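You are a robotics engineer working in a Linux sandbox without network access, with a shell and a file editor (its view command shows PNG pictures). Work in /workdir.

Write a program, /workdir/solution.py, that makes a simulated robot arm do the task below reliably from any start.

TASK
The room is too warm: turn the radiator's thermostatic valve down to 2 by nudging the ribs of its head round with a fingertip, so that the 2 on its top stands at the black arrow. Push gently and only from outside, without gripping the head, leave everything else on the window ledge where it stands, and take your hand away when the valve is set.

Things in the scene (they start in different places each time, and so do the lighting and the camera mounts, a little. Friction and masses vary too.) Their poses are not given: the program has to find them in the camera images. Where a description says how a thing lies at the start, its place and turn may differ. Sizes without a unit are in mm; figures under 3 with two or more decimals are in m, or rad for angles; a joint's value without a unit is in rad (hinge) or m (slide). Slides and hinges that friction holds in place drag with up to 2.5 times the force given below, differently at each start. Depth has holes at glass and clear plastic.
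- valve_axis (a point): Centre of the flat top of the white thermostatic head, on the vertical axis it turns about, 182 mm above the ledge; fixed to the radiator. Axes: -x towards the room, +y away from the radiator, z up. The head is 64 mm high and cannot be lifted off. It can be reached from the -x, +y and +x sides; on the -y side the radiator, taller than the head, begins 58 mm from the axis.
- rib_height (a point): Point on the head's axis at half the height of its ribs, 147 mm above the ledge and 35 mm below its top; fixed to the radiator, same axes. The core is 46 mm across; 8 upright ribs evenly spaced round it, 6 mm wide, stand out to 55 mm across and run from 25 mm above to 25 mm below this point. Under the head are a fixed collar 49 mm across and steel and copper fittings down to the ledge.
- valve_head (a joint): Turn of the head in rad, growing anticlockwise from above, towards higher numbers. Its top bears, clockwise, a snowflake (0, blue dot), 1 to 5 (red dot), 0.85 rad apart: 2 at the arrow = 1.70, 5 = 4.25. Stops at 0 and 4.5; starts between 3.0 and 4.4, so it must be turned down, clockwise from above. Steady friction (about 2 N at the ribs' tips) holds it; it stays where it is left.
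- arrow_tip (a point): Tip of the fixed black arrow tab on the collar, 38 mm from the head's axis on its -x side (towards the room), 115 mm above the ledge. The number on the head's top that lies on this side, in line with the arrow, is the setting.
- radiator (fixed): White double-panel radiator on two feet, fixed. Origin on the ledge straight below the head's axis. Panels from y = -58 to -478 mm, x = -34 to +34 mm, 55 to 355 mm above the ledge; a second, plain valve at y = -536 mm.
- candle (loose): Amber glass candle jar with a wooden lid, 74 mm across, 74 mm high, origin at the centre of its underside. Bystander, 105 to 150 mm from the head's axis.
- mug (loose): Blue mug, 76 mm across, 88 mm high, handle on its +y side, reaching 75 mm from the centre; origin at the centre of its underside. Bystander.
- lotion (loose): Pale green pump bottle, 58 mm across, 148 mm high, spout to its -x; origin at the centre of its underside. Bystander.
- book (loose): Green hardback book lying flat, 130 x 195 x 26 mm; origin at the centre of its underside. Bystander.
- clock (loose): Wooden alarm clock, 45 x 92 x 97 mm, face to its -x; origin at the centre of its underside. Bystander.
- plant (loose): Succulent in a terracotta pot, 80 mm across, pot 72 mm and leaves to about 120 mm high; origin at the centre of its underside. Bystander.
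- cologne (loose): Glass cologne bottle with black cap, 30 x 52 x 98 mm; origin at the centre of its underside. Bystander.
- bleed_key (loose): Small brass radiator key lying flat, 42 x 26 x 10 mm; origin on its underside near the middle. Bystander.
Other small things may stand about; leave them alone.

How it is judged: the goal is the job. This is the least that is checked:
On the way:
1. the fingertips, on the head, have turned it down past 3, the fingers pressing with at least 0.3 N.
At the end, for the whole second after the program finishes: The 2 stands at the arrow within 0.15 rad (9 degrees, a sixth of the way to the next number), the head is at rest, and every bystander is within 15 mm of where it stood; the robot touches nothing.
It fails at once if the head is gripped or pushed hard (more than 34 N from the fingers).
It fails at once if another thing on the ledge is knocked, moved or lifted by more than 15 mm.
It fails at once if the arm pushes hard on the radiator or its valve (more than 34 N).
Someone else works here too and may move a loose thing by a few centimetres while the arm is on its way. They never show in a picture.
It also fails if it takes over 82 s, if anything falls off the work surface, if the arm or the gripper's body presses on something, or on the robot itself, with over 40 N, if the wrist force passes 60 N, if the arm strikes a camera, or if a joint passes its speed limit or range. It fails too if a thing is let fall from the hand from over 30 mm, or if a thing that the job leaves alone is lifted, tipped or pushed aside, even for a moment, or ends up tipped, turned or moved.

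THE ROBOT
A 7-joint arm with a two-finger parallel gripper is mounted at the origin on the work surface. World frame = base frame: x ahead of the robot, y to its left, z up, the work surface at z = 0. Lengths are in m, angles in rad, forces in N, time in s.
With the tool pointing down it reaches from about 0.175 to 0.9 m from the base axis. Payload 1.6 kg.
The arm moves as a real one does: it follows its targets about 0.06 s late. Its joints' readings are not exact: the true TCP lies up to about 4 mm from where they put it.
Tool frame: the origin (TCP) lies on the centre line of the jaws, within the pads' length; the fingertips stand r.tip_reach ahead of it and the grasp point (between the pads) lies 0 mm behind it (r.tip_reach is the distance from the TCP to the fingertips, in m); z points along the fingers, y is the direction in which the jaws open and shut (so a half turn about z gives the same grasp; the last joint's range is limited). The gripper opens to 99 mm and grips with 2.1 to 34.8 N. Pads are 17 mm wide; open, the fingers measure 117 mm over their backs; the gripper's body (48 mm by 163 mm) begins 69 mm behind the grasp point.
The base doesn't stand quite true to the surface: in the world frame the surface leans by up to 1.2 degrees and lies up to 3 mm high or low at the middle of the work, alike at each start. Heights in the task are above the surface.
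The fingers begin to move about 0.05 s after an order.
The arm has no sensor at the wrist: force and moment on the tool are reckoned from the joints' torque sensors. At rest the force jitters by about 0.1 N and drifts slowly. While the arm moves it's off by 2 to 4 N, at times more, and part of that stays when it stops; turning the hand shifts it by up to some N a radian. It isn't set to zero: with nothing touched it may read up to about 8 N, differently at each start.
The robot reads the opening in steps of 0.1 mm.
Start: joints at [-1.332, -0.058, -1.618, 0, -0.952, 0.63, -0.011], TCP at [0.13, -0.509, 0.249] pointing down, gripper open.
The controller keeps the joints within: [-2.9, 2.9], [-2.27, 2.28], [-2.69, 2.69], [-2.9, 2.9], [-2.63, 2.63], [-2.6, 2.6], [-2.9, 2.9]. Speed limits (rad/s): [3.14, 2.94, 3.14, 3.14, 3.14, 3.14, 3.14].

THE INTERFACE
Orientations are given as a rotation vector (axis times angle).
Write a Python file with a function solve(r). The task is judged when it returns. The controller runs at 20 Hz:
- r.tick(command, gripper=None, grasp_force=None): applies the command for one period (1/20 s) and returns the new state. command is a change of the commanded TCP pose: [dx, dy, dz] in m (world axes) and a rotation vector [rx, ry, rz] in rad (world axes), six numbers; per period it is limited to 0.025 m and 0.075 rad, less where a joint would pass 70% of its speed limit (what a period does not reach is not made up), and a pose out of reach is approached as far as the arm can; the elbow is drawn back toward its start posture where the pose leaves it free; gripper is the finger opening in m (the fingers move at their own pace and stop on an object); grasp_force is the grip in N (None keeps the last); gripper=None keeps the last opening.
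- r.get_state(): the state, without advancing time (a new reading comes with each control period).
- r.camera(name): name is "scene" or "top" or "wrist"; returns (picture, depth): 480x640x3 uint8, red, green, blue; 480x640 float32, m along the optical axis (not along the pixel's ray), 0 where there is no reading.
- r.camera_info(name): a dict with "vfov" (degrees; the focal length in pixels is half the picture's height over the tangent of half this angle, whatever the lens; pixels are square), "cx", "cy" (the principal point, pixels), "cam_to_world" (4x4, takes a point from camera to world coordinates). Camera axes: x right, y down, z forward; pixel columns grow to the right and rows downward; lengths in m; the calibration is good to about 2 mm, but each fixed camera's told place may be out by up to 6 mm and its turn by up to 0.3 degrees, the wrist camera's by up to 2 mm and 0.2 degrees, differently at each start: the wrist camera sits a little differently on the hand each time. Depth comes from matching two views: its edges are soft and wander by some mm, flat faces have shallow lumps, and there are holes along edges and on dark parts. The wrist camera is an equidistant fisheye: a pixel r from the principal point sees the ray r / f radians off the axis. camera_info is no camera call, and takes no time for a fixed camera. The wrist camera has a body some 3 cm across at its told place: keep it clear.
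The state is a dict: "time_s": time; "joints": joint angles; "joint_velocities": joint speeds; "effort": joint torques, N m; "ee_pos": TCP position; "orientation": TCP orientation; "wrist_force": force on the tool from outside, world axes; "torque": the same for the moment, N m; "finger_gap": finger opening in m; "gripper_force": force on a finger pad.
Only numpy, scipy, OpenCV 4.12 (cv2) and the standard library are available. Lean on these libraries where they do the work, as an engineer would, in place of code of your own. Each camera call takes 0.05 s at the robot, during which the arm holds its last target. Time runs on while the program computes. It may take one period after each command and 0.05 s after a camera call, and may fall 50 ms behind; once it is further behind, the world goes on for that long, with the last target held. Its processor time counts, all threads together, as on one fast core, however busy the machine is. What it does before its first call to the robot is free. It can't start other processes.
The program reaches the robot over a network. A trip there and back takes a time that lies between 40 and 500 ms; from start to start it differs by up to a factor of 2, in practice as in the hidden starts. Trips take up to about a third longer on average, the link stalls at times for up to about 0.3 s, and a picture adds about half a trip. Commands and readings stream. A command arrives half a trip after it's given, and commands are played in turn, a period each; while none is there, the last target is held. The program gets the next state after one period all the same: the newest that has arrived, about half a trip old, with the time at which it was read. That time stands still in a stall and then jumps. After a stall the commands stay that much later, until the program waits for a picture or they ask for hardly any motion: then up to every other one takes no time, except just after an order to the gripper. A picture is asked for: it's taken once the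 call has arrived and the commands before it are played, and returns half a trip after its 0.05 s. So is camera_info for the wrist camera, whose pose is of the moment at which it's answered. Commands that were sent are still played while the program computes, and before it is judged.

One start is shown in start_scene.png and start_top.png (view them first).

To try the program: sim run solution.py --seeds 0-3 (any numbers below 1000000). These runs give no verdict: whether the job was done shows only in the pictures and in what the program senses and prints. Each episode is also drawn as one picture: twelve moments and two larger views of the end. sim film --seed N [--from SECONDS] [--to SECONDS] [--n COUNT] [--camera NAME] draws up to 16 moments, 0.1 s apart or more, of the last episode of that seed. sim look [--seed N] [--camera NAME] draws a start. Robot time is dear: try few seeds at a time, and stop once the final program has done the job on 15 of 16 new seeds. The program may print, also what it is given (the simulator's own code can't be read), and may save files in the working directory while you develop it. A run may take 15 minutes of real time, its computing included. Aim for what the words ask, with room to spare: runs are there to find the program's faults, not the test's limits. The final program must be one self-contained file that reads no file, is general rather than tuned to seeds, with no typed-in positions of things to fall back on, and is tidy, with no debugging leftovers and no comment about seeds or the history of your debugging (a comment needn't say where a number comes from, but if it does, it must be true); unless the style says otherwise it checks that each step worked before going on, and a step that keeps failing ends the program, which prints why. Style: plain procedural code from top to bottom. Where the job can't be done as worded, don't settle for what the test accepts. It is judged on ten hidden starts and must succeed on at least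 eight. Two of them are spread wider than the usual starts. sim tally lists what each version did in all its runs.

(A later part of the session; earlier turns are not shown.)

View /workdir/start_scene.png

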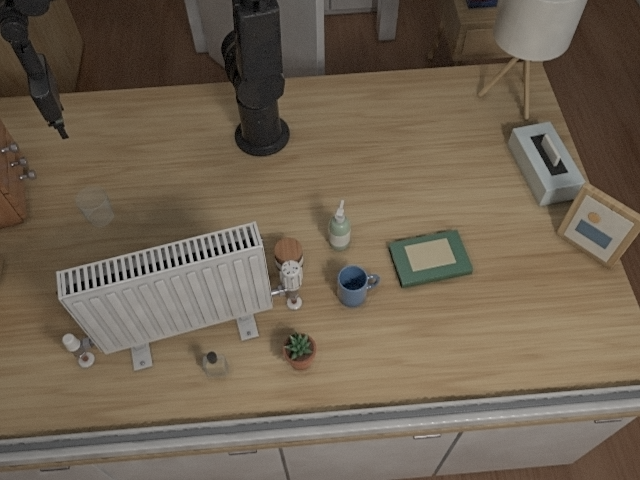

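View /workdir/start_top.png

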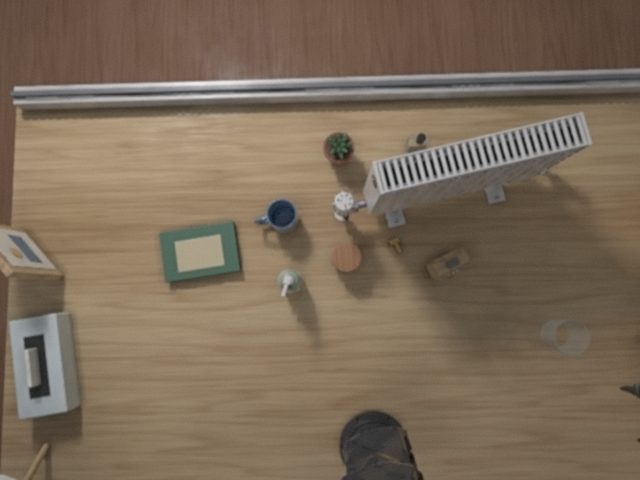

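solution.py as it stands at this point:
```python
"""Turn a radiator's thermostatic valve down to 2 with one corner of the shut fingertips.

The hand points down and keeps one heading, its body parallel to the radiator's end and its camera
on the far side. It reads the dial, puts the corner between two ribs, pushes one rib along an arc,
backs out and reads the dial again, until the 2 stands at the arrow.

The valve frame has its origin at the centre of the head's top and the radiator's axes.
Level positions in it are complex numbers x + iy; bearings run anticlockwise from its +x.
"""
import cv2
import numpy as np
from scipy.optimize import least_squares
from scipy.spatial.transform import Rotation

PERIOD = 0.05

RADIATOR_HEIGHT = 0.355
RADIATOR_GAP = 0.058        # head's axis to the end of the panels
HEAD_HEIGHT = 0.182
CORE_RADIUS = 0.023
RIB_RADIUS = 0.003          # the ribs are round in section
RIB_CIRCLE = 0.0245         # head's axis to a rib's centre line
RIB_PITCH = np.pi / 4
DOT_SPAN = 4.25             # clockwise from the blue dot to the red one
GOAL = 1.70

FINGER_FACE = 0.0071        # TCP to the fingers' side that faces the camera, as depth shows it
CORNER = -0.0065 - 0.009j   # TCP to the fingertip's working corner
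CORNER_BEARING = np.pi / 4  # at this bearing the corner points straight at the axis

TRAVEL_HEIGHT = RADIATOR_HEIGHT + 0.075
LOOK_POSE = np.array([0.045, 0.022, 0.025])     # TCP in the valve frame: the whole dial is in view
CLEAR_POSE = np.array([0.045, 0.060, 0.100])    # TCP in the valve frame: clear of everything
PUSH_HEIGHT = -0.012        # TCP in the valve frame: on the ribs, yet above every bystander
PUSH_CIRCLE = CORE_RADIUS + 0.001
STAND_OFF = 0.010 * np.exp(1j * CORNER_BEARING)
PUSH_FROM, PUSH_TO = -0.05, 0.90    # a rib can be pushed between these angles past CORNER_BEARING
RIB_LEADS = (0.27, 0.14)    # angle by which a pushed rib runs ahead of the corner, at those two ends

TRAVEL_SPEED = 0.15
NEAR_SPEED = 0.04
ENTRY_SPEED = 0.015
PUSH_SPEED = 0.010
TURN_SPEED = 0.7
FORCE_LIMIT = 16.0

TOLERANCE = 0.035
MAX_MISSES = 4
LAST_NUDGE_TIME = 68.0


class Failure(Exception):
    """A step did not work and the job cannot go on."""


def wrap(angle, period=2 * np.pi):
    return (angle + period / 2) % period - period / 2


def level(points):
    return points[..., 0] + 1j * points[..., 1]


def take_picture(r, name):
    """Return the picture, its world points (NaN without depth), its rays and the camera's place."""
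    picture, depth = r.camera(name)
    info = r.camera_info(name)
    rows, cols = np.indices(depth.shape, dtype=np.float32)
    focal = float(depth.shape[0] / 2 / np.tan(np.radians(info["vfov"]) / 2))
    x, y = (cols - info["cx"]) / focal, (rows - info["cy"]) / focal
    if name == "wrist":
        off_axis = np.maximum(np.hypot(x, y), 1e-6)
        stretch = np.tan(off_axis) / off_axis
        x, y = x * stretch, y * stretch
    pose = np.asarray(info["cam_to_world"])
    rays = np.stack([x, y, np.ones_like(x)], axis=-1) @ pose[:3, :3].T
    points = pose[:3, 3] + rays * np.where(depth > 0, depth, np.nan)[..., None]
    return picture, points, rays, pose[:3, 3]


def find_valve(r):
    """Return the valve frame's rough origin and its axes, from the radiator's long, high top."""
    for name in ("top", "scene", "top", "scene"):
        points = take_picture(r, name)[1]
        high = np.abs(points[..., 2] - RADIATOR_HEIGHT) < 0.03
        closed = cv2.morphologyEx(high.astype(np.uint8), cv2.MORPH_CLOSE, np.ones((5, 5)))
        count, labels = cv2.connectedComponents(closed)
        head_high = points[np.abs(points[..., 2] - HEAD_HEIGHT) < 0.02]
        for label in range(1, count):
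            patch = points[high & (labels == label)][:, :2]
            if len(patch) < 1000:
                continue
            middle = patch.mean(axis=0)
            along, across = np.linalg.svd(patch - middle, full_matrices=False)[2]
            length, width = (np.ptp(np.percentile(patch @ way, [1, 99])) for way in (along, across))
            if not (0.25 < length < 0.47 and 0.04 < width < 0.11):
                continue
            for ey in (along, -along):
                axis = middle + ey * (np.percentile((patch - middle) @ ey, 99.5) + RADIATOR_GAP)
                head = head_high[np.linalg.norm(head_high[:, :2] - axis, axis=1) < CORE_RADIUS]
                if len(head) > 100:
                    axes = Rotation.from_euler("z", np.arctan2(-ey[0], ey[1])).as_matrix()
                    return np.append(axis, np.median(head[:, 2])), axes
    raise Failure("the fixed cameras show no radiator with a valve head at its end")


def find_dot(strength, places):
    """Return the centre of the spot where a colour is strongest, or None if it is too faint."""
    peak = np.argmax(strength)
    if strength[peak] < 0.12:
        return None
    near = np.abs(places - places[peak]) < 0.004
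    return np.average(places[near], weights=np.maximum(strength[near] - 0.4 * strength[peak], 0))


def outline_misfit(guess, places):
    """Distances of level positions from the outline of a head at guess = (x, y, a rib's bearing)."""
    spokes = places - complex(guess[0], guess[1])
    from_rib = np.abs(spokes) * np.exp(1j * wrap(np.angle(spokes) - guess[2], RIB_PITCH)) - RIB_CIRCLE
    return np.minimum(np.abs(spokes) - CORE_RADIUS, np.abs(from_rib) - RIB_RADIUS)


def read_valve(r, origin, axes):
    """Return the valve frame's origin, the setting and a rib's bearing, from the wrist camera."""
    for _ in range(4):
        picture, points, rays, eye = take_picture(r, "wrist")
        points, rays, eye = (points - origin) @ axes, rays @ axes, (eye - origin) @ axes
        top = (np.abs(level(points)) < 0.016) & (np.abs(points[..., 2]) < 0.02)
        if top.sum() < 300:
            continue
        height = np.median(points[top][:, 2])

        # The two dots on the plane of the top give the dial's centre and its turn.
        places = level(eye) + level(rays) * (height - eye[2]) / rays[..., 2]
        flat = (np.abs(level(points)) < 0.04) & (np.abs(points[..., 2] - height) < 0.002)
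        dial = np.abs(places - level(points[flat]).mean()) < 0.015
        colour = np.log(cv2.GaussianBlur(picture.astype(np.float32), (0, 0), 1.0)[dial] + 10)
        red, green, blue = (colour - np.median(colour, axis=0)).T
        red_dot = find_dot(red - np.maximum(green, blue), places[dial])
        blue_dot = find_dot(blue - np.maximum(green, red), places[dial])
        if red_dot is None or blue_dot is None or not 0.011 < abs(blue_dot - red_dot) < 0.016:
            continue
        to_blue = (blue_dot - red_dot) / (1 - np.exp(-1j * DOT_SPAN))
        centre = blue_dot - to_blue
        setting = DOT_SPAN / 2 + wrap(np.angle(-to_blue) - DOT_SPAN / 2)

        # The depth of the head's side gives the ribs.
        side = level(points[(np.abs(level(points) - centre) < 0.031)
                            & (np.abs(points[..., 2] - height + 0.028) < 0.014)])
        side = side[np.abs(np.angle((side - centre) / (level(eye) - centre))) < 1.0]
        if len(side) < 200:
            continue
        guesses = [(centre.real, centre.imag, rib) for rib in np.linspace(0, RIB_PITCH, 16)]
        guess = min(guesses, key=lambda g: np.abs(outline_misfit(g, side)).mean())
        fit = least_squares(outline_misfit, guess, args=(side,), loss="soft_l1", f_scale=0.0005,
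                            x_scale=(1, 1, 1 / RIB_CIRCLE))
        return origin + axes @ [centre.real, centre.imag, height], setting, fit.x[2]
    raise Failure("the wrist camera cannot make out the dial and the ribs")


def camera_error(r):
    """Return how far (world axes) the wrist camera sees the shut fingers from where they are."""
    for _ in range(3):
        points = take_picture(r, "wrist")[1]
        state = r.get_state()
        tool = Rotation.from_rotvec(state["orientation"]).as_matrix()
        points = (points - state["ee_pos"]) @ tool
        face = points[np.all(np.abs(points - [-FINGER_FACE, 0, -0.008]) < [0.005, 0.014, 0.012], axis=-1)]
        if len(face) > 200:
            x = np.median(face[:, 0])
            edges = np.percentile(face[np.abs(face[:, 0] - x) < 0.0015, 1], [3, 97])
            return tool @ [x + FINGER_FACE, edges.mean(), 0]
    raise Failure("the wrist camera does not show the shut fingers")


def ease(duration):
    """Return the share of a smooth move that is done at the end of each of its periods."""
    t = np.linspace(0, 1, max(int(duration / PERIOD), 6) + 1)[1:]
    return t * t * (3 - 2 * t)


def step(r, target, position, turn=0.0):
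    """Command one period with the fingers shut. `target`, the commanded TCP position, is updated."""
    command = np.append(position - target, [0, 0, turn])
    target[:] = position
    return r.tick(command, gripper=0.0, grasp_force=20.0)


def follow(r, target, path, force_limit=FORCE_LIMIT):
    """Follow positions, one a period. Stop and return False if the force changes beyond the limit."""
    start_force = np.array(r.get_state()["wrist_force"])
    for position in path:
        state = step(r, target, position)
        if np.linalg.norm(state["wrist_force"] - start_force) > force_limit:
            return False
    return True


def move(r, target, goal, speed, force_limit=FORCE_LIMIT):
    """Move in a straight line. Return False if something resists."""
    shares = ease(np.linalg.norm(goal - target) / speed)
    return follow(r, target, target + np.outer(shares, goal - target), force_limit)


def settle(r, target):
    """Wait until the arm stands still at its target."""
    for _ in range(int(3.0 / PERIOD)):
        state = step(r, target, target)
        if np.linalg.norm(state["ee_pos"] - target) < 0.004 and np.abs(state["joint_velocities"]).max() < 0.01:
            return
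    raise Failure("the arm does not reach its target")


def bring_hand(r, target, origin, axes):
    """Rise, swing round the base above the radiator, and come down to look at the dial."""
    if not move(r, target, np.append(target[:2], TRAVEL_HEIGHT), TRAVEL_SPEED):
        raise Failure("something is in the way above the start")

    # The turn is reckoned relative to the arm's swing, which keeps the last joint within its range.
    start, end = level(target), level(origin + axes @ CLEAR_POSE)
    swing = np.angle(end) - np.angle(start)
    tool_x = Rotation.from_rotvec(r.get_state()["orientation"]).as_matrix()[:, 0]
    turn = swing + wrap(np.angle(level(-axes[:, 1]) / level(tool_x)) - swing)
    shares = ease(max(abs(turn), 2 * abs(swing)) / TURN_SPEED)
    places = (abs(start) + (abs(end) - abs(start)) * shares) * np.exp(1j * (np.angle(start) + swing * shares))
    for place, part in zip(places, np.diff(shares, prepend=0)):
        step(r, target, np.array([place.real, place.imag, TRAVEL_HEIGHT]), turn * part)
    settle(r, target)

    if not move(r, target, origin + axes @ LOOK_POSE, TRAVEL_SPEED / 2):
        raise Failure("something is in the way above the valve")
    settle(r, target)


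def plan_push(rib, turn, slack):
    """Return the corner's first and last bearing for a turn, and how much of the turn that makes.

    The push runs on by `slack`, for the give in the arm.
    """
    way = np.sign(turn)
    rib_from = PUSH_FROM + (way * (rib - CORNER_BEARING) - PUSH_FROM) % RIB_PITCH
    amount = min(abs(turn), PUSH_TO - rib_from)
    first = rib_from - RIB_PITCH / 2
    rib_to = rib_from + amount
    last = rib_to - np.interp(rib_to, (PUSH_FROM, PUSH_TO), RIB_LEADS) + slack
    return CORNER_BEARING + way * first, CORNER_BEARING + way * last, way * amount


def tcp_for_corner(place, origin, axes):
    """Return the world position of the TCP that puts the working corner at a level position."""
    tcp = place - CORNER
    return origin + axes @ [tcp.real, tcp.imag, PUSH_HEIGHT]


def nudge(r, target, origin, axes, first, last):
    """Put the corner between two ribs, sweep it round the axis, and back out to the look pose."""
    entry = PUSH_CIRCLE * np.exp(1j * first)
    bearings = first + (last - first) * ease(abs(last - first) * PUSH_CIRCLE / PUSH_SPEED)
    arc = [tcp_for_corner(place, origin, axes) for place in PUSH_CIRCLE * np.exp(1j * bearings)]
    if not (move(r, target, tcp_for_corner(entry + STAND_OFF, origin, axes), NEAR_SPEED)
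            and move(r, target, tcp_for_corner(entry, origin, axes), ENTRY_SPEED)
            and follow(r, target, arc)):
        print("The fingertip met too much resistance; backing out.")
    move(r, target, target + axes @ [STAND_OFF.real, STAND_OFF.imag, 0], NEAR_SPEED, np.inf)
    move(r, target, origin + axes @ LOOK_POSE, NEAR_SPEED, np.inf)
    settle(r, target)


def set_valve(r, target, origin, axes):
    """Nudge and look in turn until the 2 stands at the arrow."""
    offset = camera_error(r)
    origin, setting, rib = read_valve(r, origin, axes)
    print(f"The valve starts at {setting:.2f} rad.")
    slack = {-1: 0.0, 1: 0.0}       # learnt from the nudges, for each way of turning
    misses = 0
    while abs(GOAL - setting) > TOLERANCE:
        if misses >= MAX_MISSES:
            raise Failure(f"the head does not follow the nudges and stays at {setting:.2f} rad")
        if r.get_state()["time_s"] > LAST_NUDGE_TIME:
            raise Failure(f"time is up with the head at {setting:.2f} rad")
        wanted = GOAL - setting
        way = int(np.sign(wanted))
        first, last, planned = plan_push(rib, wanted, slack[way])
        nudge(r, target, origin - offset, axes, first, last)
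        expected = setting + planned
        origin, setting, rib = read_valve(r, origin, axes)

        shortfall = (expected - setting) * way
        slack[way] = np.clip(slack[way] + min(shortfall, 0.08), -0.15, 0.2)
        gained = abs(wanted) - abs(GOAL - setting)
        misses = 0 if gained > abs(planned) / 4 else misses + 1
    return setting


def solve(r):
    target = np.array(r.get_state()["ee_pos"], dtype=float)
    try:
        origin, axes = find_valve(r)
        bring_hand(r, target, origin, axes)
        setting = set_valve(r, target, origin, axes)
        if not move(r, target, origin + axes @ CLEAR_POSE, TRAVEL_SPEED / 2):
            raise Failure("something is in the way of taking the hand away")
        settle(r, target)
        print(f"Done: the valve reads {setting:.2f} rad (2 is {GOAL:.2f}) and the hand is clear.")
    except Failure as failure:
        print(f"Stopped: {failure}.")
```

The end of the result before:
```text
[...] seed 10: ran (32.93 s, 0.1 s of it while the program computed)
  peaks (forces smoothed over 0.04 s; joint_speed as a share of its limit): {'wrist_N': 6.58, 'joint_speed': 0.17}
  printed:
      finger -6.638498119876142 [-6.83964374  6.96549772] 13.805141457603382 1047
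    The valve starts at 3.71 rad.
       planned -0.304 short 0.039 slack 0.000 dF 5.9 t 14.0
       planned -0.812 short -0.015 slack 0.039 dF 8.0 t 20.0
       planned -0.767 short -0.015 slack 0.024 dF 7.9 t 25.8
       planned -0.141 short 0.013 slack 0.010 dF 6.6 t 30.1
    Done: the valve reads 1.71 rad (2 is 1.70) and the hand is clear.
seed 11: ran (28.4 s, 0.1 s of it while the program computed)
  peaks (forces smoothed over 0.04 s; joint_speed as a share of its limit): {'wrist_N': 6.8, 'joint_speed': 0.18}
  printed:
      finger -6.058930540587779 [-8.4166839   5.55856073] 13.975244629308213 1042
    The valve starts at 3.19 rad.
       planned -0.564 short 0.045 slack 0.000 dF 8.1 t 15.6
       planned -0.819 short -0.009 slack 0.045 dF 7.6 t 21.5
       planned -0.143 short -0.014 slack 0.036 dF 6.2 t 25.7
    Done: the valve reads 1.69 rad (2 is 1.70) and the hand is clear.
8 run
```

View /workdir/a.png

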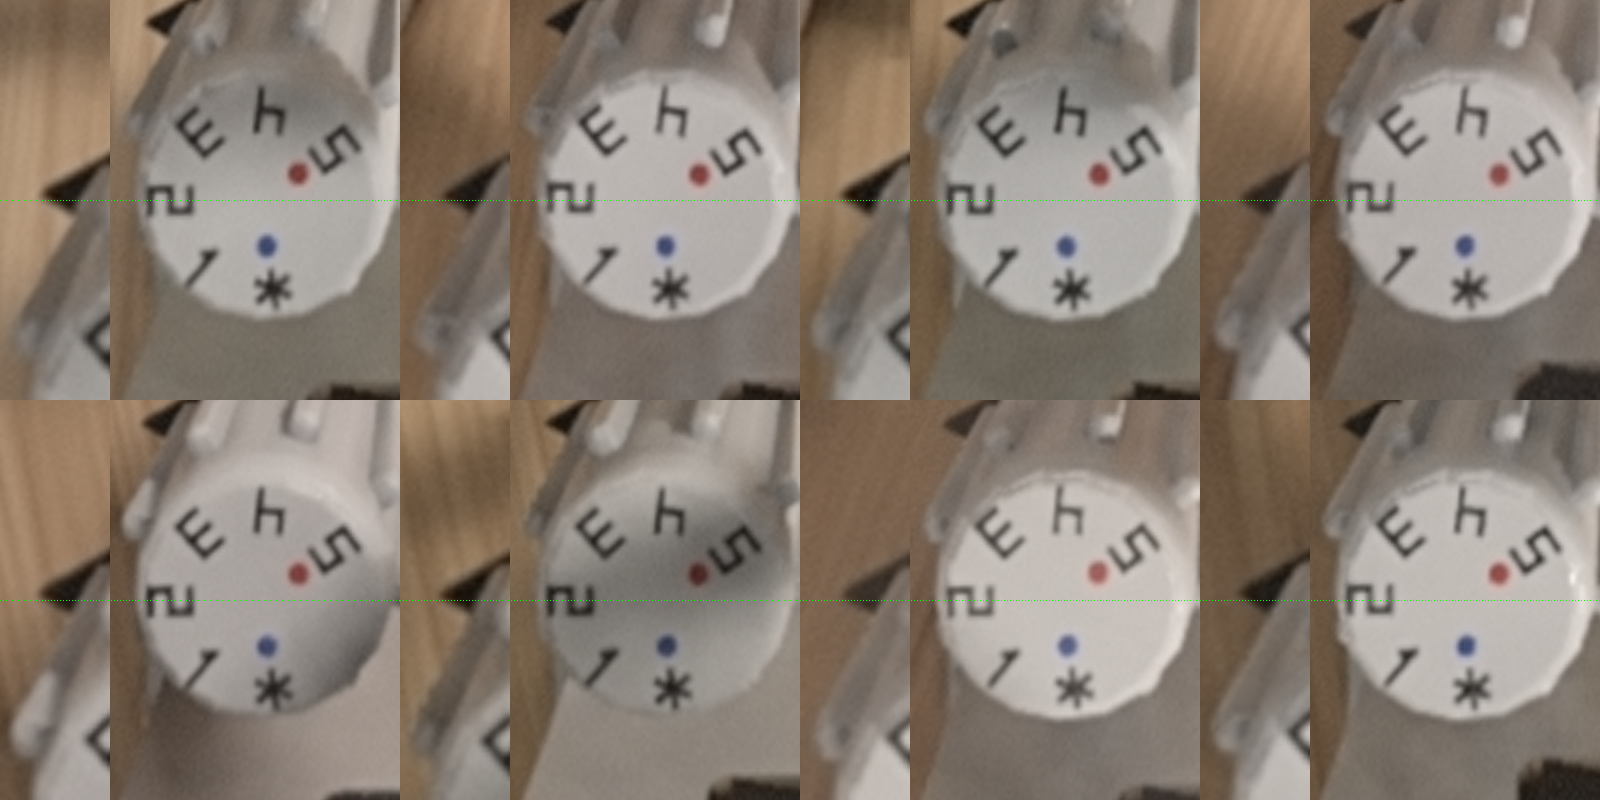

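```bash
cd /workdir; sed -i 's/CLEAR_POSE = np.array(\[0.045, 0.060, 0.100\])    #/CLEAR_POSE = np.array([-0.03, 0.06, 0.10])      #/; s/strength\[peak\] < 0.12/strength[peak] < 0.07/; s/len(head) > 100/len(head) > 60/' dev.py; grep -v '#DBG' dev.py > solution.py
sed 's/^    if strength\[peak\] < 0.07:/    print("dot %.2f bg %.3f"%(strength[peak],strength[abs(places-places[peak])>.004].max()),end=" ")\n&/; s/^                if len(head) > 60:/                print(len(patch),length,width,len(head))\n&/' solution.py > m.py
cat > t2.py <<'E'
from m import *
import pickle,glob
class F:
    def __init__(s,a,b):s.a=a;s.b=b
    def camera(s,n):return s.a
    def camera_info(s,n):return s.b
for f in sorted(glob.glob('d/e_*')):
    a,i,o,A=pickle.load(open(f,'rb'));print(read_valve(F(a,i),o+[.010,-.009,.008],A)[1])
for f in sorted(glob.glob('d/g0*')):
    o=pickle.load(open(f,'rb'))
    for c in('top','scene'):find_valve(F(o[c][:2],o[c][2]))
E
python3 t2.py
```

```text
dot 0.51 bg 0.019 dot 0.33 bg 0.008 1.718071790289864
dot 0.51 bg 0.020 dot 0.31 bg 0.018 1.6833286609702434
dot 0.49 bg 0.015 dot 0.31 bg 0.010 1.697473298570742
dot 0.44 bg 0.019 dot 0.30 bg 0.012 1.678552630880934
dot 0.48 bg 0.020 dot 0.31 bg 0.011 1.7147691091569115
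dot 0.45 bg 0.040 dot 0.28 bg 0.021 1.7137532596465395
dot 0.39 bg 0.022 dot 0.26 bg 0.013 1.73111609053141
dot 0.48 bg 0.022 dot 0.33 bg 0.014 1.6984257063562196
6380 0.41356924138603146 0.06605186193690449 279
5302 0.4129304120797313 0.0712123388732081 0
5302 0.4129304120797313 0.0712123388732081 240
5617 0.4110185834769084 0.06569433003594172 2
5617 0.4110185834769084 0.06569433003594172 270
4812 0.40698001815067714 0.06683867369221164 218
6308 0.41633247904240656 0.06509003691655035 0
6308 0.41633247904240656 0.06509003691655035 268
4630 0.4042041122587884 0.06824861201794996 211
6423 0.41384570074332566 0.06561597796191643 0
6423 0.41384570074332566 0.06561597796191643 279
4581 0.4051883569762495 0.06667540798454452 275
5293 0.4088565673698257 0.06423963660208709 0
5293 0.4088565673698257 0.06423963660208709 249
5224 0.40846761785828034 0.0708719831736605 223
```

```bash
cd /workdir; sim run solution.py --seeds 100-107; sim run solution.py --seeds 108-115; cat solution.py
```

```text
seed 100: ran (38.92 s)
  peaks (forces smoothed over 0.04 s; joint_speed as a share of its limit): {'wrist_N': 3.67, 'joint_speed': 0.17}
  printed:
    The valve starts at 4.35 rad.
    Done: the valve reads 1.72 rad (2 is 1.70) and the hand is clear.
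seed 101: ran (32.22 s, 0.05 s of it while the program computed)
  peaks (forces smoothed over 0.04 s; joint_speed as a share of its limit): {'wrist_N': 4.05, 'joint_speed': 0.17}
  printed:
    The valve starts at 3.41 rad.
    Done: the valve reads 1.72 rad (2 is 1.70) and the hand is clear.
seed 102: ran (34.28 s, 0.05 s of it while the program computed)
  peaks (forces smoothed over 0.04 s; joint_speed as a share of its limit): {'wrist_N': 3.74, 'joint_speed': 0.17}
  printed:
    The valve starts at 3.94 rad.
    Done: the valve reads 1.72 rad (2 is 1.70) and the hand is clear.
seed 103: ran (35.14 s)
  peaks (forces smoothed over 0.04 s; joint_speed as a share of its limit): {'wrist_N': 4.72, 'joint_speed': 0.17}
  printed:
    The valve starts at 4.18 rad.
    Done: the valve reads 1.73 rad (2 is 1.70) and the hand is clear.
seed 104: ran (28.67 s, 0.12 s of it while the program computed)
  peaks (forces smoothed over 0.04 s; joint_speed as a share of its limit): {'wrist_N': 4.73, 'joint_speed': 0.17}
  printed:
    The valve starts at 3.52 rad.
    Done: the valve reads 1.72 rad (2 is 1.70) and the hand is clear.
seed 105: ran (28.89 s, 0.05 s of it while the program computed)
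  peaks (forces smoothed over 0.04 s; joint_speed as a share of its limit): {'wrist_N': 3.9, 'joint_speed': 0.17}
  printed:
    The valve starts at 3.55 rad.
    Done: the valve reads 1.71 rad (2 is 1.70) and the hand is clear.
seed 106: ran (34.88 s)
  peaks (forces smoothed over 0.04 s; joint_speed as a share of its limit): {'wrist_N': 4.08, 'joint_speed': 0.18}
  printed:
    The valve starts at 4.34 rad.
    Done: the valve reads 1.73 rad (2 is 1.70) and the hand is clear.
seed 107: ran (32.0 s)
  peaks (forces smoothed over 0.04 s; joint_speed as a share of its limit): {'wrist_N': 5.07, 'joint_speed': 0.18}
  printed:
    The valve starts at 3.69 rad.
    Done: the valve reads 1.72 rad (2 is 1.70) and the hand is clear.
seed 100 drawn, picture: /workdir/pics/film_30_100.png
seed 101 drawn, picture: /workdir/pics/film_30_101.png
seed 102 drawn, picture: /workdir/pics/film_30_102.png
seed 103 drawn, picture: /workdir/pics/film_30_103.png
seed 104 drawn, picture: /workdir/pics/film_30_104.png
seed 105 drawn, picture: /workdir/pics/film_30_105.png
seed 106 drawn, picture: /workdir/pics/film_30_106.png
seed 107 drawn, picture: /workdir/pics/film_30_107.png
8 run
seed 108: ran (28.79 s, 0.05 s of it while the program computed)
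  peaks (forces smoothed over 0.04 s; joint_speed as a share of its limit): {'wrist_N': 5.61, 'joint_speed': 0.17}
  printed:
    The valve starts at 3.33 rad.
    Done: the valve reads 1.69 rad (2 is 1.70) and the hand is clear.
seed 109: ran (33.77 s)
  peaks (forces smoothed over 0.04 s; joint_speed as a share of its limit): {'wrist_N': 4.34, 'joint_speed': 0.17}
  printed:
    The valve starts at 3.82 rad.
    Done: the valve reads 1.68 rad (2 is 1.70) and the hand is clear.
seed 110: ran (28.68 s)
  peaks (forces smoothed over 0.04 s; joint_speed as a share of its limit): {'wrist_N': 6.41, 'joint_speed': 0.18}
  printed:
    The valve starts at 3.32 rad.
    Done: the valve reads 1.70 rad (2 is 1.70) and the hand is clear.
seed 111: ran (33.33 s)
  peaks (forces smoothed over 0.04 s; joint_speed as a share of its limit): {'wrist_N': 5.63, 'joint_speed': 0.18}
  printed:
    The valve starts at 4.07 rad.
    Done: the valve reads 1.72 rad (2 is 1.70) and the hand is clear.
seed 112: ran (29.32 s, 0.06 s of it while the program computed)
  peaks (forces smoothed over 0.04 s; joint_speed as a share of its limit): {'wrist_N': 7.82, 'joint_speed': 0.17}
  printed:
    The valve starts at 3.10 rad.
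    Done: the valve reads 1.68 rad (2 is 1.70) and the hand is clear.
seed 113: ran (33.43 s, 0.05 s of it while the program computed)
  peaks (forces smoothed over 0.04 s; joint_speed as a share of its limit): {'wrist_N': 5.33, 'joint_speed': 0.17}
  printed:
    The valve starts at 3.63 rad.
    Done: the valve reads 1.72 rad (2 is 1.70) and the hand is clear.
seed 114: ran (33.85 s, 0.06 s of it while the program computed)
  peaks (forces smoothed over 0.04 s; joint_speed as a share of its limit): {'wrist_N': 4.18, 'joint_speed': 0.17}
  printed:
    The valve starts at 3.84 rad.
    Done: the valve reads 1.72 rad (2 is 1.70) and the hand is clear.
seed 115: ran (31.22 s, 0.05 s of it while the program computed)
  peaks (forces smoothed over 0.04 s; joint_speed as a share of its limit): {'wrist_N': 4.64, 'joint_speed': 0.17}
  printed:
    The valve starts at 2.99 rad.
    Done: the valve reads 1.71 rad (2 is 1.70) and the hand is clear.
seed 108 drawn, picture: /workdir/pics/film_38_108.png
seed 109 drawn, picture: /workdir/pics/film_38_109.png
seed 110 drawn, picture: /workdir/pics/film_38_110.png
seed 111 drawn, picture: /workdir/pics/film_38_111.png
seed 112 drawn, picture: /workdir/pics/film_38_112.png
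seed 113 drawn, picture: /workdir/pics/film_38_113.png
seed 114 drawn, picture: /workdir/pics/film_38_114.png
seed 115 drawn, picture: /workdir/pics/film_38_115.png
8 run
"""Turn a radiator's thermostatic valve down to 2 with one corner of the shut fingertips.

The hand points down and keeps one heading, its body parallel to the radiator's end and its camera
on the far side. It reads the dial, puts the corner between two ribs, pushes one rib along an arc,
backs out and reads the dial again, until the 2 stands at the arrow.

The valve frame has its origin at the centre of the head's top and the radiator's axes.
Level positions in it are complex numbers x + iy; bearings run anticlockwise from its +x.
"""
import cv2
import numpy as np
from scipy.optimize import least_squares
from scipy.spatial.transform import Rotation

PERIOD = 0.05

RADIATOR_HEIGHT = 0.355
RADIATOR_GAP = 0.058        # head's axis to the end of the panels
HEAD_HEIGHT = 0.182
CORE_RADIUS = 0.023
RIB_RADIUS = 0.003          # the ribs are round in section
RIB_CIRCLE = 0.0245         # head's axis to a rib's centre line
RIB_PITCH = np.pi / 4
DOT_SPAN = 4.25             # clockwise from the blue dot to the red one
GOAL = 1.70

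FINGER_FACE = 0.0071        # TCP to the fingers' side that faces the camera, as depth shows it
CORNER = -0.0065 - 0.009j   # TCP to the fingertip's working corner
CORNER_BEARING = np.pi / 4  # at this bearing the corner points straight at the axis

TRAVEL_HEIGHT = RADIATOR_HEIGHT + 0.075
LOOK_POSE = np.array([0.045, 0.022, 0.025])     # TCP in the valve frame: the whole dial is in view
CLEAR_POSE = np.array([-0.03, 0.06, 0.10])      # TCP in the valve frame: clear of everything
PUSH_HEIGHT = -0.012        # TCP in the valve frame: on the ribs, yet above every bystander
PUSH_CIRCLE = CORE_RADIUS + 0.001
STAND_OFF = 0.010 * np.exp(1j * CORNER_BEARING)
PUSH_FROM, PUSH_TO = -0.05, 0.90    # a rib can be pushed between these angles past CORNER_BEARING
RIB_LEADS = (0.27, 0.14)    # angle by which a pushed rib runs ahead of the corner, at those two ends

TRAVEL_SPEED = 0.15
NEAR_SPEED = 0.04
ENTRY_SPEED = 0.015
PUSH_SPEED = 0.010
TURN_SPEED = 0.7
FORCE_LIMIT = 16.0

TOLERANCE = 0.035
MAX_MISSES = 4
LAST_NUDGE_TIME = 68.0


class Failure(Exception):
    """A step did not work and the job cannot go on."""


def wrap(angle, period=2 * np.pi):
    return (angle + period / 2) % period - period / 2


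def level(points):
    return points[..., 0] + 1j * points[..., 1]


def take_picture(r, name):
    """Return the picture, its world points (NaN without depth), its rays and the camera's place."""
    picture, depth = r.camera(name)
    info = r.camera_info(name)
    rows, cols = np.indices(depth.shape, dtype=np.float32)
    focal = float(depth.shape[0] / 2 / np.tan(np.radians(info["vfov"]) / 2))
    x, y = (cols - info["cx"]) / focal, (rows - info["cy"]) / focal
    if name == "wrist":
        off_axis = np.maximum(np.hypot(x, y), 1e-6)
        stretch = np.tan(off_axis) / off_axis
        x, y = x * stretch, y * stretch
    pose = np.asarray(info["cam_to_world"])
    rays = np.stack([x, y, np.ones_like(x)], axis=-1) @ pose[:3, :3].T
    points = pose[:3, 3] + rays * np.where(depth > 0, depth, np.nan)[..., None]
    return picture, points, rays, pose[:3, 3]


def find_valve(r):
    """Return the valve frame's rough origin and its axes, from the radiator's long, high top."""
    for name in ("top", "scene", "top", "scene"):
        points = take_picture(r, name)[1]
        high = np.abs(points[..., 2] - RADIATOR_HEIGHT) < 0.03
        closed = cv2.morphologyEx(high.astype(np.uint8), cv2.MORPH_CLOSE, np.ones((5, 5)))
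        count, labels = cv2.connectedComponents(closed)
        head_high = points[np.abs(points[..., 2] - HEAD_HEIGHT) < 0.02]
        for label in range(1, count):
            patch = points[high & (labels == label)][:, :2]
            if len(patch) < 1000:
                continue
            middle = patch.mean(axis=0)
            along, across = np.linalg.svd(patch - middle, full_matrices=False)[2]
            length, width = (np.ptp(np.percentile(patch @ way, [1, 99])) for way in (along, across))
            if not (0.25 < length < 0.47 and 0.04 < width < 0.11):
                continue
            for ey in (along, -along):
                axis = middle + ey * (np.percentile((patch - middle) @ ey, 99.5) + RADIATOR_GAP)
                head = head_high[np.linalg.norm(head_high[:, :2] - axis, axis=1) < CORE_RADIUS]
                if len(head) > 60:
                    axes = Rotation.from_euler("z", np.arctan2(-ey[0], ey[1])).as_matrix()
                    return np.append(axis, np.median(head[:, 2])), axes
    raise Failure("the fixed cameras show no radiator with a valve head at its end")


def find_dot(strength, places):
    """Return the centre of the spot where a colour is strongest, or None if it is too faint."""
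    peak = np.argmax(strength)
    if strength[peak] < 0.07:
        return None
    near = np.abs(places - places[peak]) < 0.004
    return np.average(places[near], weights=np.maximum(strength[near] - 0.4 * strength[peak], 0))


def outline_misfit(guess, places):
    """Distances of level positions from the outline of a head at guess = (x, y, a rib's bearing)."""
    spokes = places - complex(guess[0], guess[1])
    from_rib = np.abs(spokes) * np.exp(1j * wrap(np.angle(spokes) - guess[2], RIB_PITCH)) - RIB_CIRCLE
    return np.minimum(np.abs(spokes) - CORE_RADIUS, np.abs(from_rib) - RIB_RADIUS)


def read_valve(r, origin, axes):
    """Return the valve frame's origin, the setting and a rib's bearing, from the wrist camera."""
    for _ in range(4):
        picture, points, rays, eye = take_picture(r, "wrist")
        points, rays, eye = (points - origin) @ axes, rays @ axes, (eye - origin) @ axes
        top = (np.abs(level(points)) < 0.016) & (np.abs(points[..., 2]) < 0.02)
        if top.sum() < 300:
            continue
        height = np.median(points[top][:, 2])

        # The two dots on the plane of the top give the dial's centre and its turn.
        places = level(eye) + level(rays) * (height - eye[2]) / rays[..., 2]
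        flat = (np.abs(level(points)) < 0.04) & (np.abs(points[..., 2] - height) < 0.002)
        dial = np.abs(places - level(points[flat]).mean()) < 0.015
        colour = np.log(cv2.GaussianBlur(picture.astype(np.float32), (0, 0), 1.0)[dial] + 10)
        red, green, blue = (colour - np.median(colour, axis=0)).T
        red_dot = find_dot(red - np.maximum(green, blue), places[dial])
        blue_dot = find_dot(blue - np.maximum(green, red), places[dial])
        if red_dot is None or blue_dot is None or not 0.011 < abs(blue_dot - red_dot) < 0.016:
            continue
        to_blue = (blue_dot - red_dot) / (1 - np.exp(-1j * DOT_SPAN))
        centre = blue_dot - to_blue
        setting = DOT_SPAN / 2 + wrap(np.angle(-to_blue) - DOT_SPAN / 2)

        # The depth of the head's side gives the ribs.
        side = level(points[(np.abs(level(points) - centre) < 0.031)
                            & (np.abs(points[..., 2] - height + 0.028) < 0.014)])
        side = side[np.abs(np.angle((side - centre) / (level(eye) - centre))) < 1.0]
        if len(side) < 200:
            continue
        guesses = [(centre.real, centre.imag, rib) for rib in np.linspace(0, RIB_PITCH, 16)]
        guess = min(guesses, key=lambda g: np.abs(outline_misfit(g, side)).mean())
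        fit = least_squares(outline_misfit, guess, args=(side,), loss="soft_l1", f_scale=0.0005,
                            x_scale=(1, 1, 1 / RIB_CIRCLE))
        return origin + axes @ [centre.real, centre.imag, height], setting, fit.x[2]
    raise Failure("the wrist camera cannot make out the dial and the ribs")


def camera_error(r):
    """Return how far (world axes) the wrist camera sees the shut fingers from where they are."""
    for _ in range(3):
        points = take_picture(r, "wrist")[1]
        state = r.get_state()
        tool = Rotation.from_rotvec(state["orientation"]).as_matrix()
        points = (points - state["ee_pos"]) @ tool
        face = points[np.all(np.abs(points - [-FINGER_FACE, 0, -0.008]) < [0.005, 0.014, 0.012], axis=-1)]
        if len(face) > 200:
            x = np.median(face[:, 0])
            edges = np.percentile(face[np.abs(face[:, 0] - x) < 0.0015, 1], [3, 97])
            return tool @ [x + FINGER_FACE, edges.mean(), 0]
    raise Failure("the wrist camera does not show the shut fingers")


def ease(duration):
    """Return the share of a smooth move that is done at the end of each of its periods."""
    t = np.linspace(0, 1, max(int(duration / PERIOD), 6) + 1)[1:]
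    return t * t * (3 - 2 * t)


def step(r, target, position, turn=0.0):
    """Command one period with the fingers shut. `target`, the commanded TCP position, is updated."""
    command = np.append(position - target, [0, 0, turn])
    target[:] = position
    return r.tick(command, gripper=0.0, grasp_force=20.0)


def follow(r, target, path, force_limit=FORCE_LIMIT):
    """Follow positions, one a period. Stop and return False if the force changes beyond the limit."""
    start_force = np.array(r.get_state()["wrist_force"])
    for position in path:
        state = step(r, target, position)
        if np.linalg.norm(state["wrist_force"] - start_force) > force_limit:
            return False
    return True


def move(r, target, goal, speed, force_limit=FORCE_LIMIT):
    """Move in a straight line. Return False if something resists."""
    shares = ease(np.linalg.norm(goal - target) / speed)
    return follow(r, target, target + np.outer(shares, goal - target), force_limit)


def settle(r, target):
    """Wait until the arm stands still at its target."""
    for _ in range(int(3.0 / PERIOD)):
        state = step(r, target, target)
        if np.linalg.norm(state["ee_pos"] - target) < 0.004 and np.abs(state["joint_velocities"]).max() < 0.01:
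            return
    raise Failure("the arm does not reach its target")


def bring_hand(r, target, origin, axes):
    """Rise, swing round the base above the radiator, and come down to look at the dial."""
    if not move(r, target, np.append(target[:2], TRAVEL_HEIGHT), TRAVEL_SPEED):
        raise Failure("something is in the way above the start")

    # The turn is reckoned relative to the arm's swing, which keeps the last joint within its range.
    start, end = level(target), level(origin + axes @ CLEAR_POSE)
    swing = np.angle(end) - np.angle(start)
    tool_x = Rotation.from_rotvec(r.get_state()["orientation"]).as_matrix()[:, 0]
    turn = swing + wrap(np.angle(level(-axes[:, 1]) / level(tool_x)) - swing)
    shares = ease(max(abs(turn), 2 * abs(swing)) / TURN_SPEED)
    places = (abs(start) + (abs(end) - abs(start)) * shares) * np.exp(1j * (np.angle(start) + swing * shares))
    for place, part in zip(places, np.diff(shares, prepend=0)):
        step(r, target, np.array([place.real, place.imag, TRAVEL_HEIGHT]), turn * part)
    settle(r, target)

    if not move(r, target, origin + axes @ LOOK_POSE, TRAVEL_SPEED / 2):
        raise Failure("something is in the way above the valve")
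    settle(r, target)


def plan_push(rib, turn, slack):
    """Return the corner's first and last bearing for a turn, and how much of the turn that makes.

    The push runs on by `slack`, for the give in the arm.
    """
    way = np.sign(turn)
    rib_from = PUSH_FROM + (way * (rib - CORNER_BEARING) - PUSH_FROM) % RIB_PITCH
    amount = min(abs(turn), PUSH_TO - rib_from)
    first = rib_from - RIB_PITCH / 2
    rib_to = rib_from + amount
    last = rib_to - np.interp(rib_to, (PUSH_FROM, PUSH_TO), RIB_LEADS) + slack
    return CORNER_BEARING + way * first, CORNER_BEARING + way * last, way * amount


def tcp_for_corner(place, origin, axes):
    """Return the world position of the TCP that puts the working corner at a level position."""
    tcp = place - CORNER
    return origin + axes @ [tcp.real, tcp.imag, PUSH_HEIGHT]


def nudge(r, target, origin, axes, first, last):
    """Put the corner between two ribs, sweep it round the axis, and back out to the look pose."""
    entry = PUSH_CIRCLE * np.exp(1j * first)
    bearings = first + (last - first) * ease(abs(last - first) * PUSH_CIRCLE / PUSH_SPEED)
    arc = [tcp_for_corner(place, origin, axes) for place in PUSH_CIRCLE * np.exp(1j * bearings)]
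    if not (move(r, target, tcp_for_corner(entry + STAND_OFF, origin, axes), NEAR_SPEED)
            and move(r, target, tcp_for_corner(entry, origin, axes), ENTRY_SPEED)
            and follow(r, target, arc)):
        print("The fingertip met too much resistance; backing out.")
    move(r, target, target + axes @ [STAND_OFF.real, STAND_OFF.imag, 0], NEAR_SPEED, np.inf)
    move(r, target, origin + axes @ LOOK_POSE, NEAR_SPEED, np.inf)
    settle(r, target)


def set_valve(r, target, origin, axes):
    """Nudge and look in turn until the 2 stands at the arrow."""
    offset = camera_error(r)
    origin, setting, rib = read_valve(r, origin, axes)
    print(f"The valve starts at {setting:.2f} rad.")
    slack = {-1: 0.0, 1: 0.0}       # learnt from the nudges, for each way of turning
    misses = 0
    while abs(GOAL - setting) > TOLERANCE:
        if misses >= MAX_MISSES:
            raise Failure(f"the head does not follow the nudges and stays at {setting:.2f} rad")
        if r.get_state()["time_s"] > LAST_NUDGE_TIME:
            raise Failure(f"time is up with the head at {setting:.2f} rad")
        wanted = GOAL - setting
        way = int(np.sign(wanted))
        first, last, planned = plan_push(rib, wanted, slack[way])
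        nudge(r, target, origin - offset, axes, first, last)
        expected = setting + planned
        origin, setting, rib = read_valve(r, origin, axes)

        shortfall = (expected - setting) * way
        slack[way] = np.clip(slack[way] + min(shortfall, 0.08), -0.15, 0.2)
        gained = abs(wanted) - abs(GOAL - setting)
        misses = 0 if gained > abs(planned) / 4 else misses + 1
    return setting


def solve(r):
    target = np.array(r.get_state()["ee_pos"], dtype=float)
    try:
        origin, axes = find_valve(r)
        bring_hand(r, target, origin, axes)
        setting = set_valve(r, target, origin, axes)
        if not move(r, target, origin + axes @ CLEAR_POSE, TRAVEL_SPEED / 2):
            raise Failure("something is in the way of taking the hand away")
        settle(r, target)
        print(f"Done: the valve reads {setting:.2f} rad (2 is {GOAL:.2f}) and the hand is clear.")
    except Failure as failure:
        print(f"Stopped: {failure}.")
```

```bash
cd /workdir; python3 - <<'E'
import cv2,glob,numpy as np
fs=sorted(glob.glob('pics/film_3[08]_1??.png'));L=[];D=[]
for f in fs:
    im=cv2.imread(f);L.append(cv2.resize(im[675:1035,60:540],(480,360)))
    D.append(np.hstack([im[:225,:300],im[450:675,900:1200]]))
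cv2.imwrite('a.png',np.vstack([np.hstack(L[i:i+4]) for i in range(0,16,4)]))
cv2.imwrite('b.png',np.vstack([np.hstack(D[i:i+2]) for i in range(0,16,2)]))
E
sim tally; grep -c DBG solution.py
```

View /workdir/a.png

View /workdir/b.png

```text
version 1, g0.py: 6 runs, on seeds 0-5; peak wrist force 0 N, highest fall 0 mm, largest shift of a thing to be left alone 0 mm
version 2, g1.py: 2 runs, on seeds 0-1; peak wrist force 1 N, highest fall 0 mm, largest shift of a thing to be left alone 0 mm
version 3, g2.py: 2 runs, on seeds 0-1; peak wrist force 8 N, highest fall 0 mm, largest shift of a thing to be left alone 0 mm
version 4, dev.py: 4 runs, on seeds 0-3; peak wrist force 7 N, highest fall 0 mm, largest shift of a thing to be left alone 0 mm
version 5, dev.py: 8 runs, on seeds 4-11; peak wrist force 9 N, highest fall 0 mm, largest shift of a thing to be left alone 0 mm
version 6, solution.py as it stands: 16 runs, on seeds 100-115; peak wrist force 8 N, highest fall 0 mm, largest shift of a thing to be left alone 0 mm
0
```

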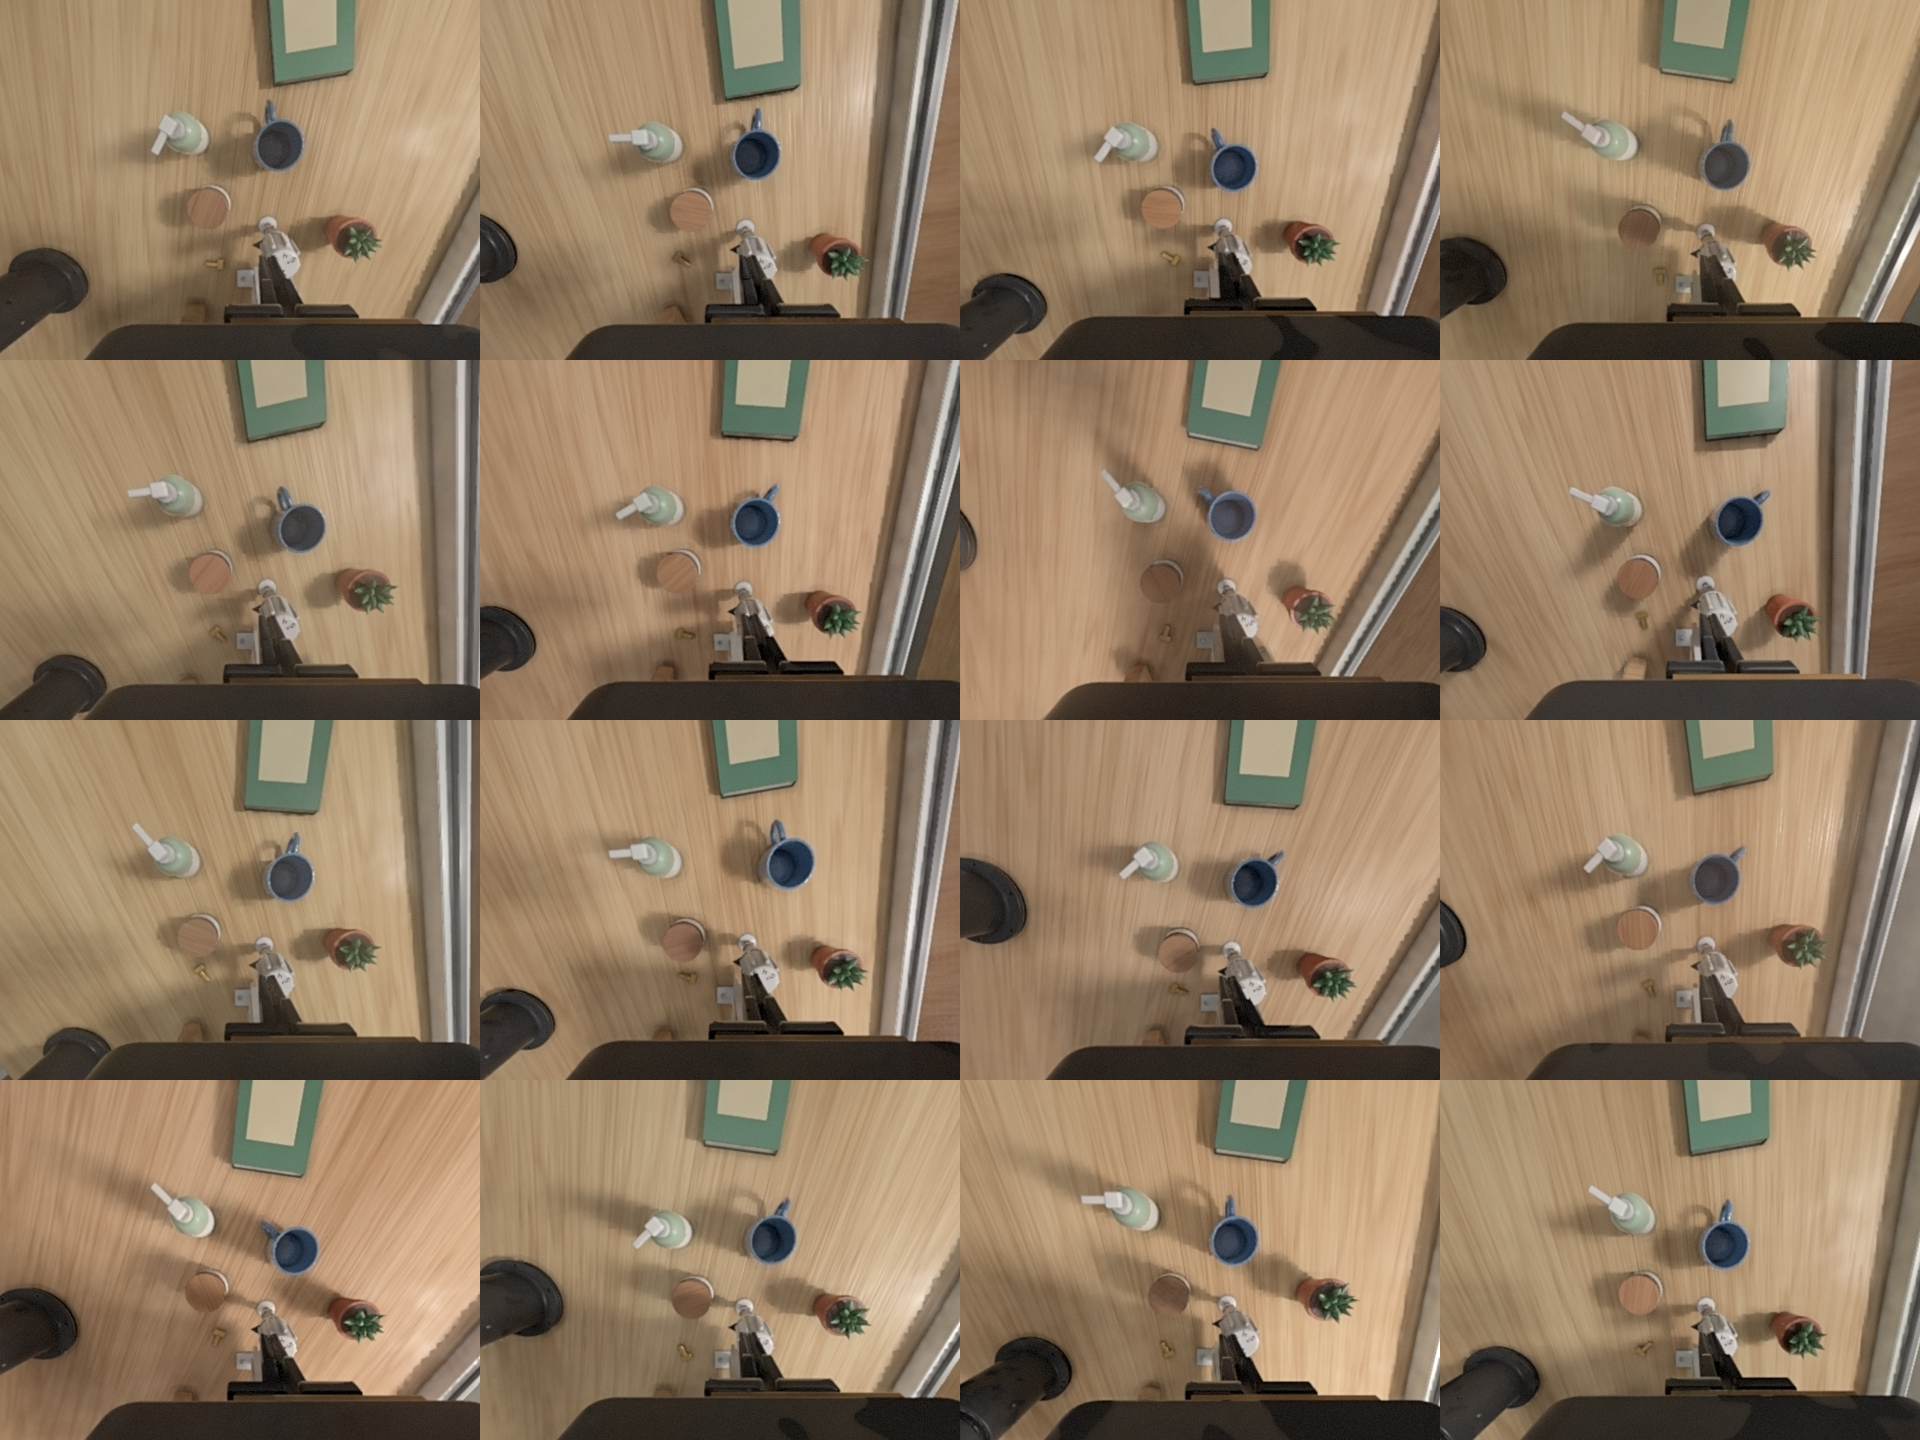

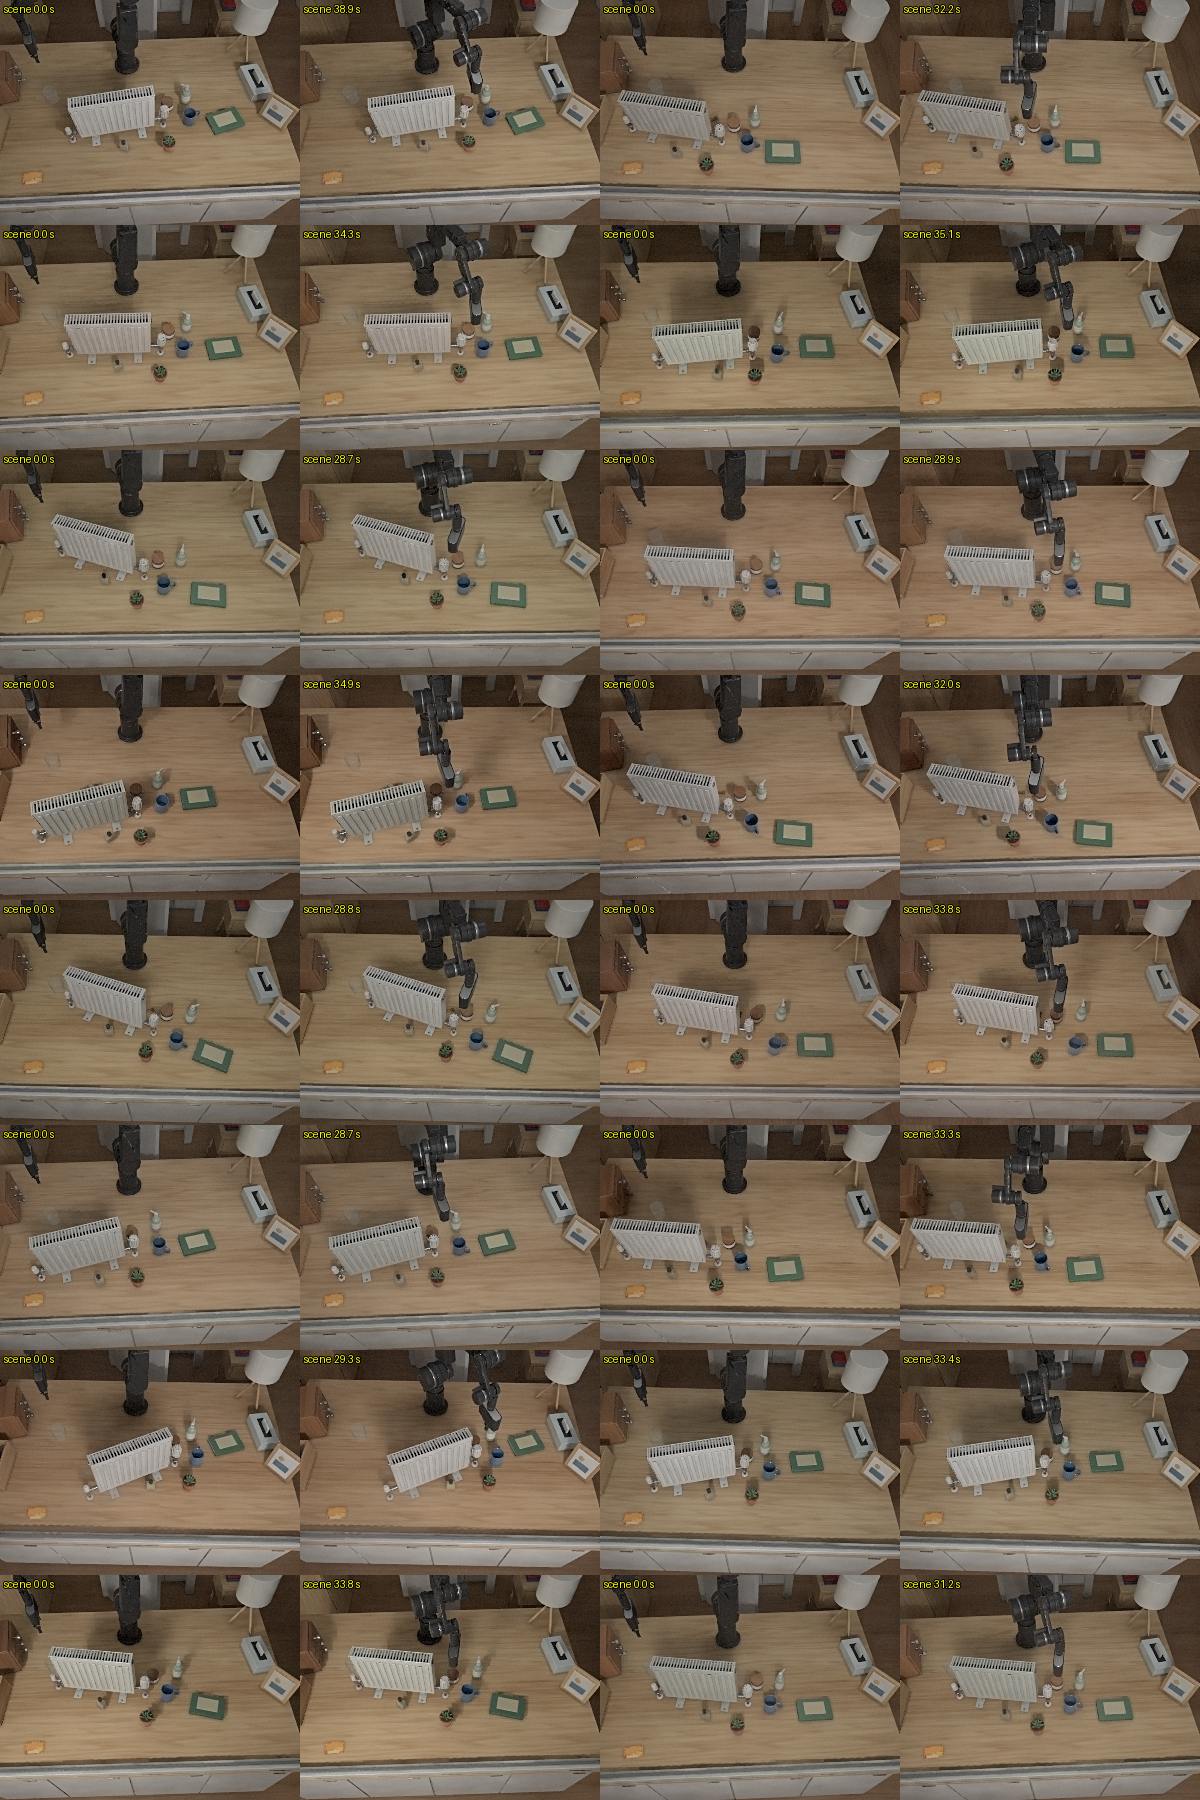

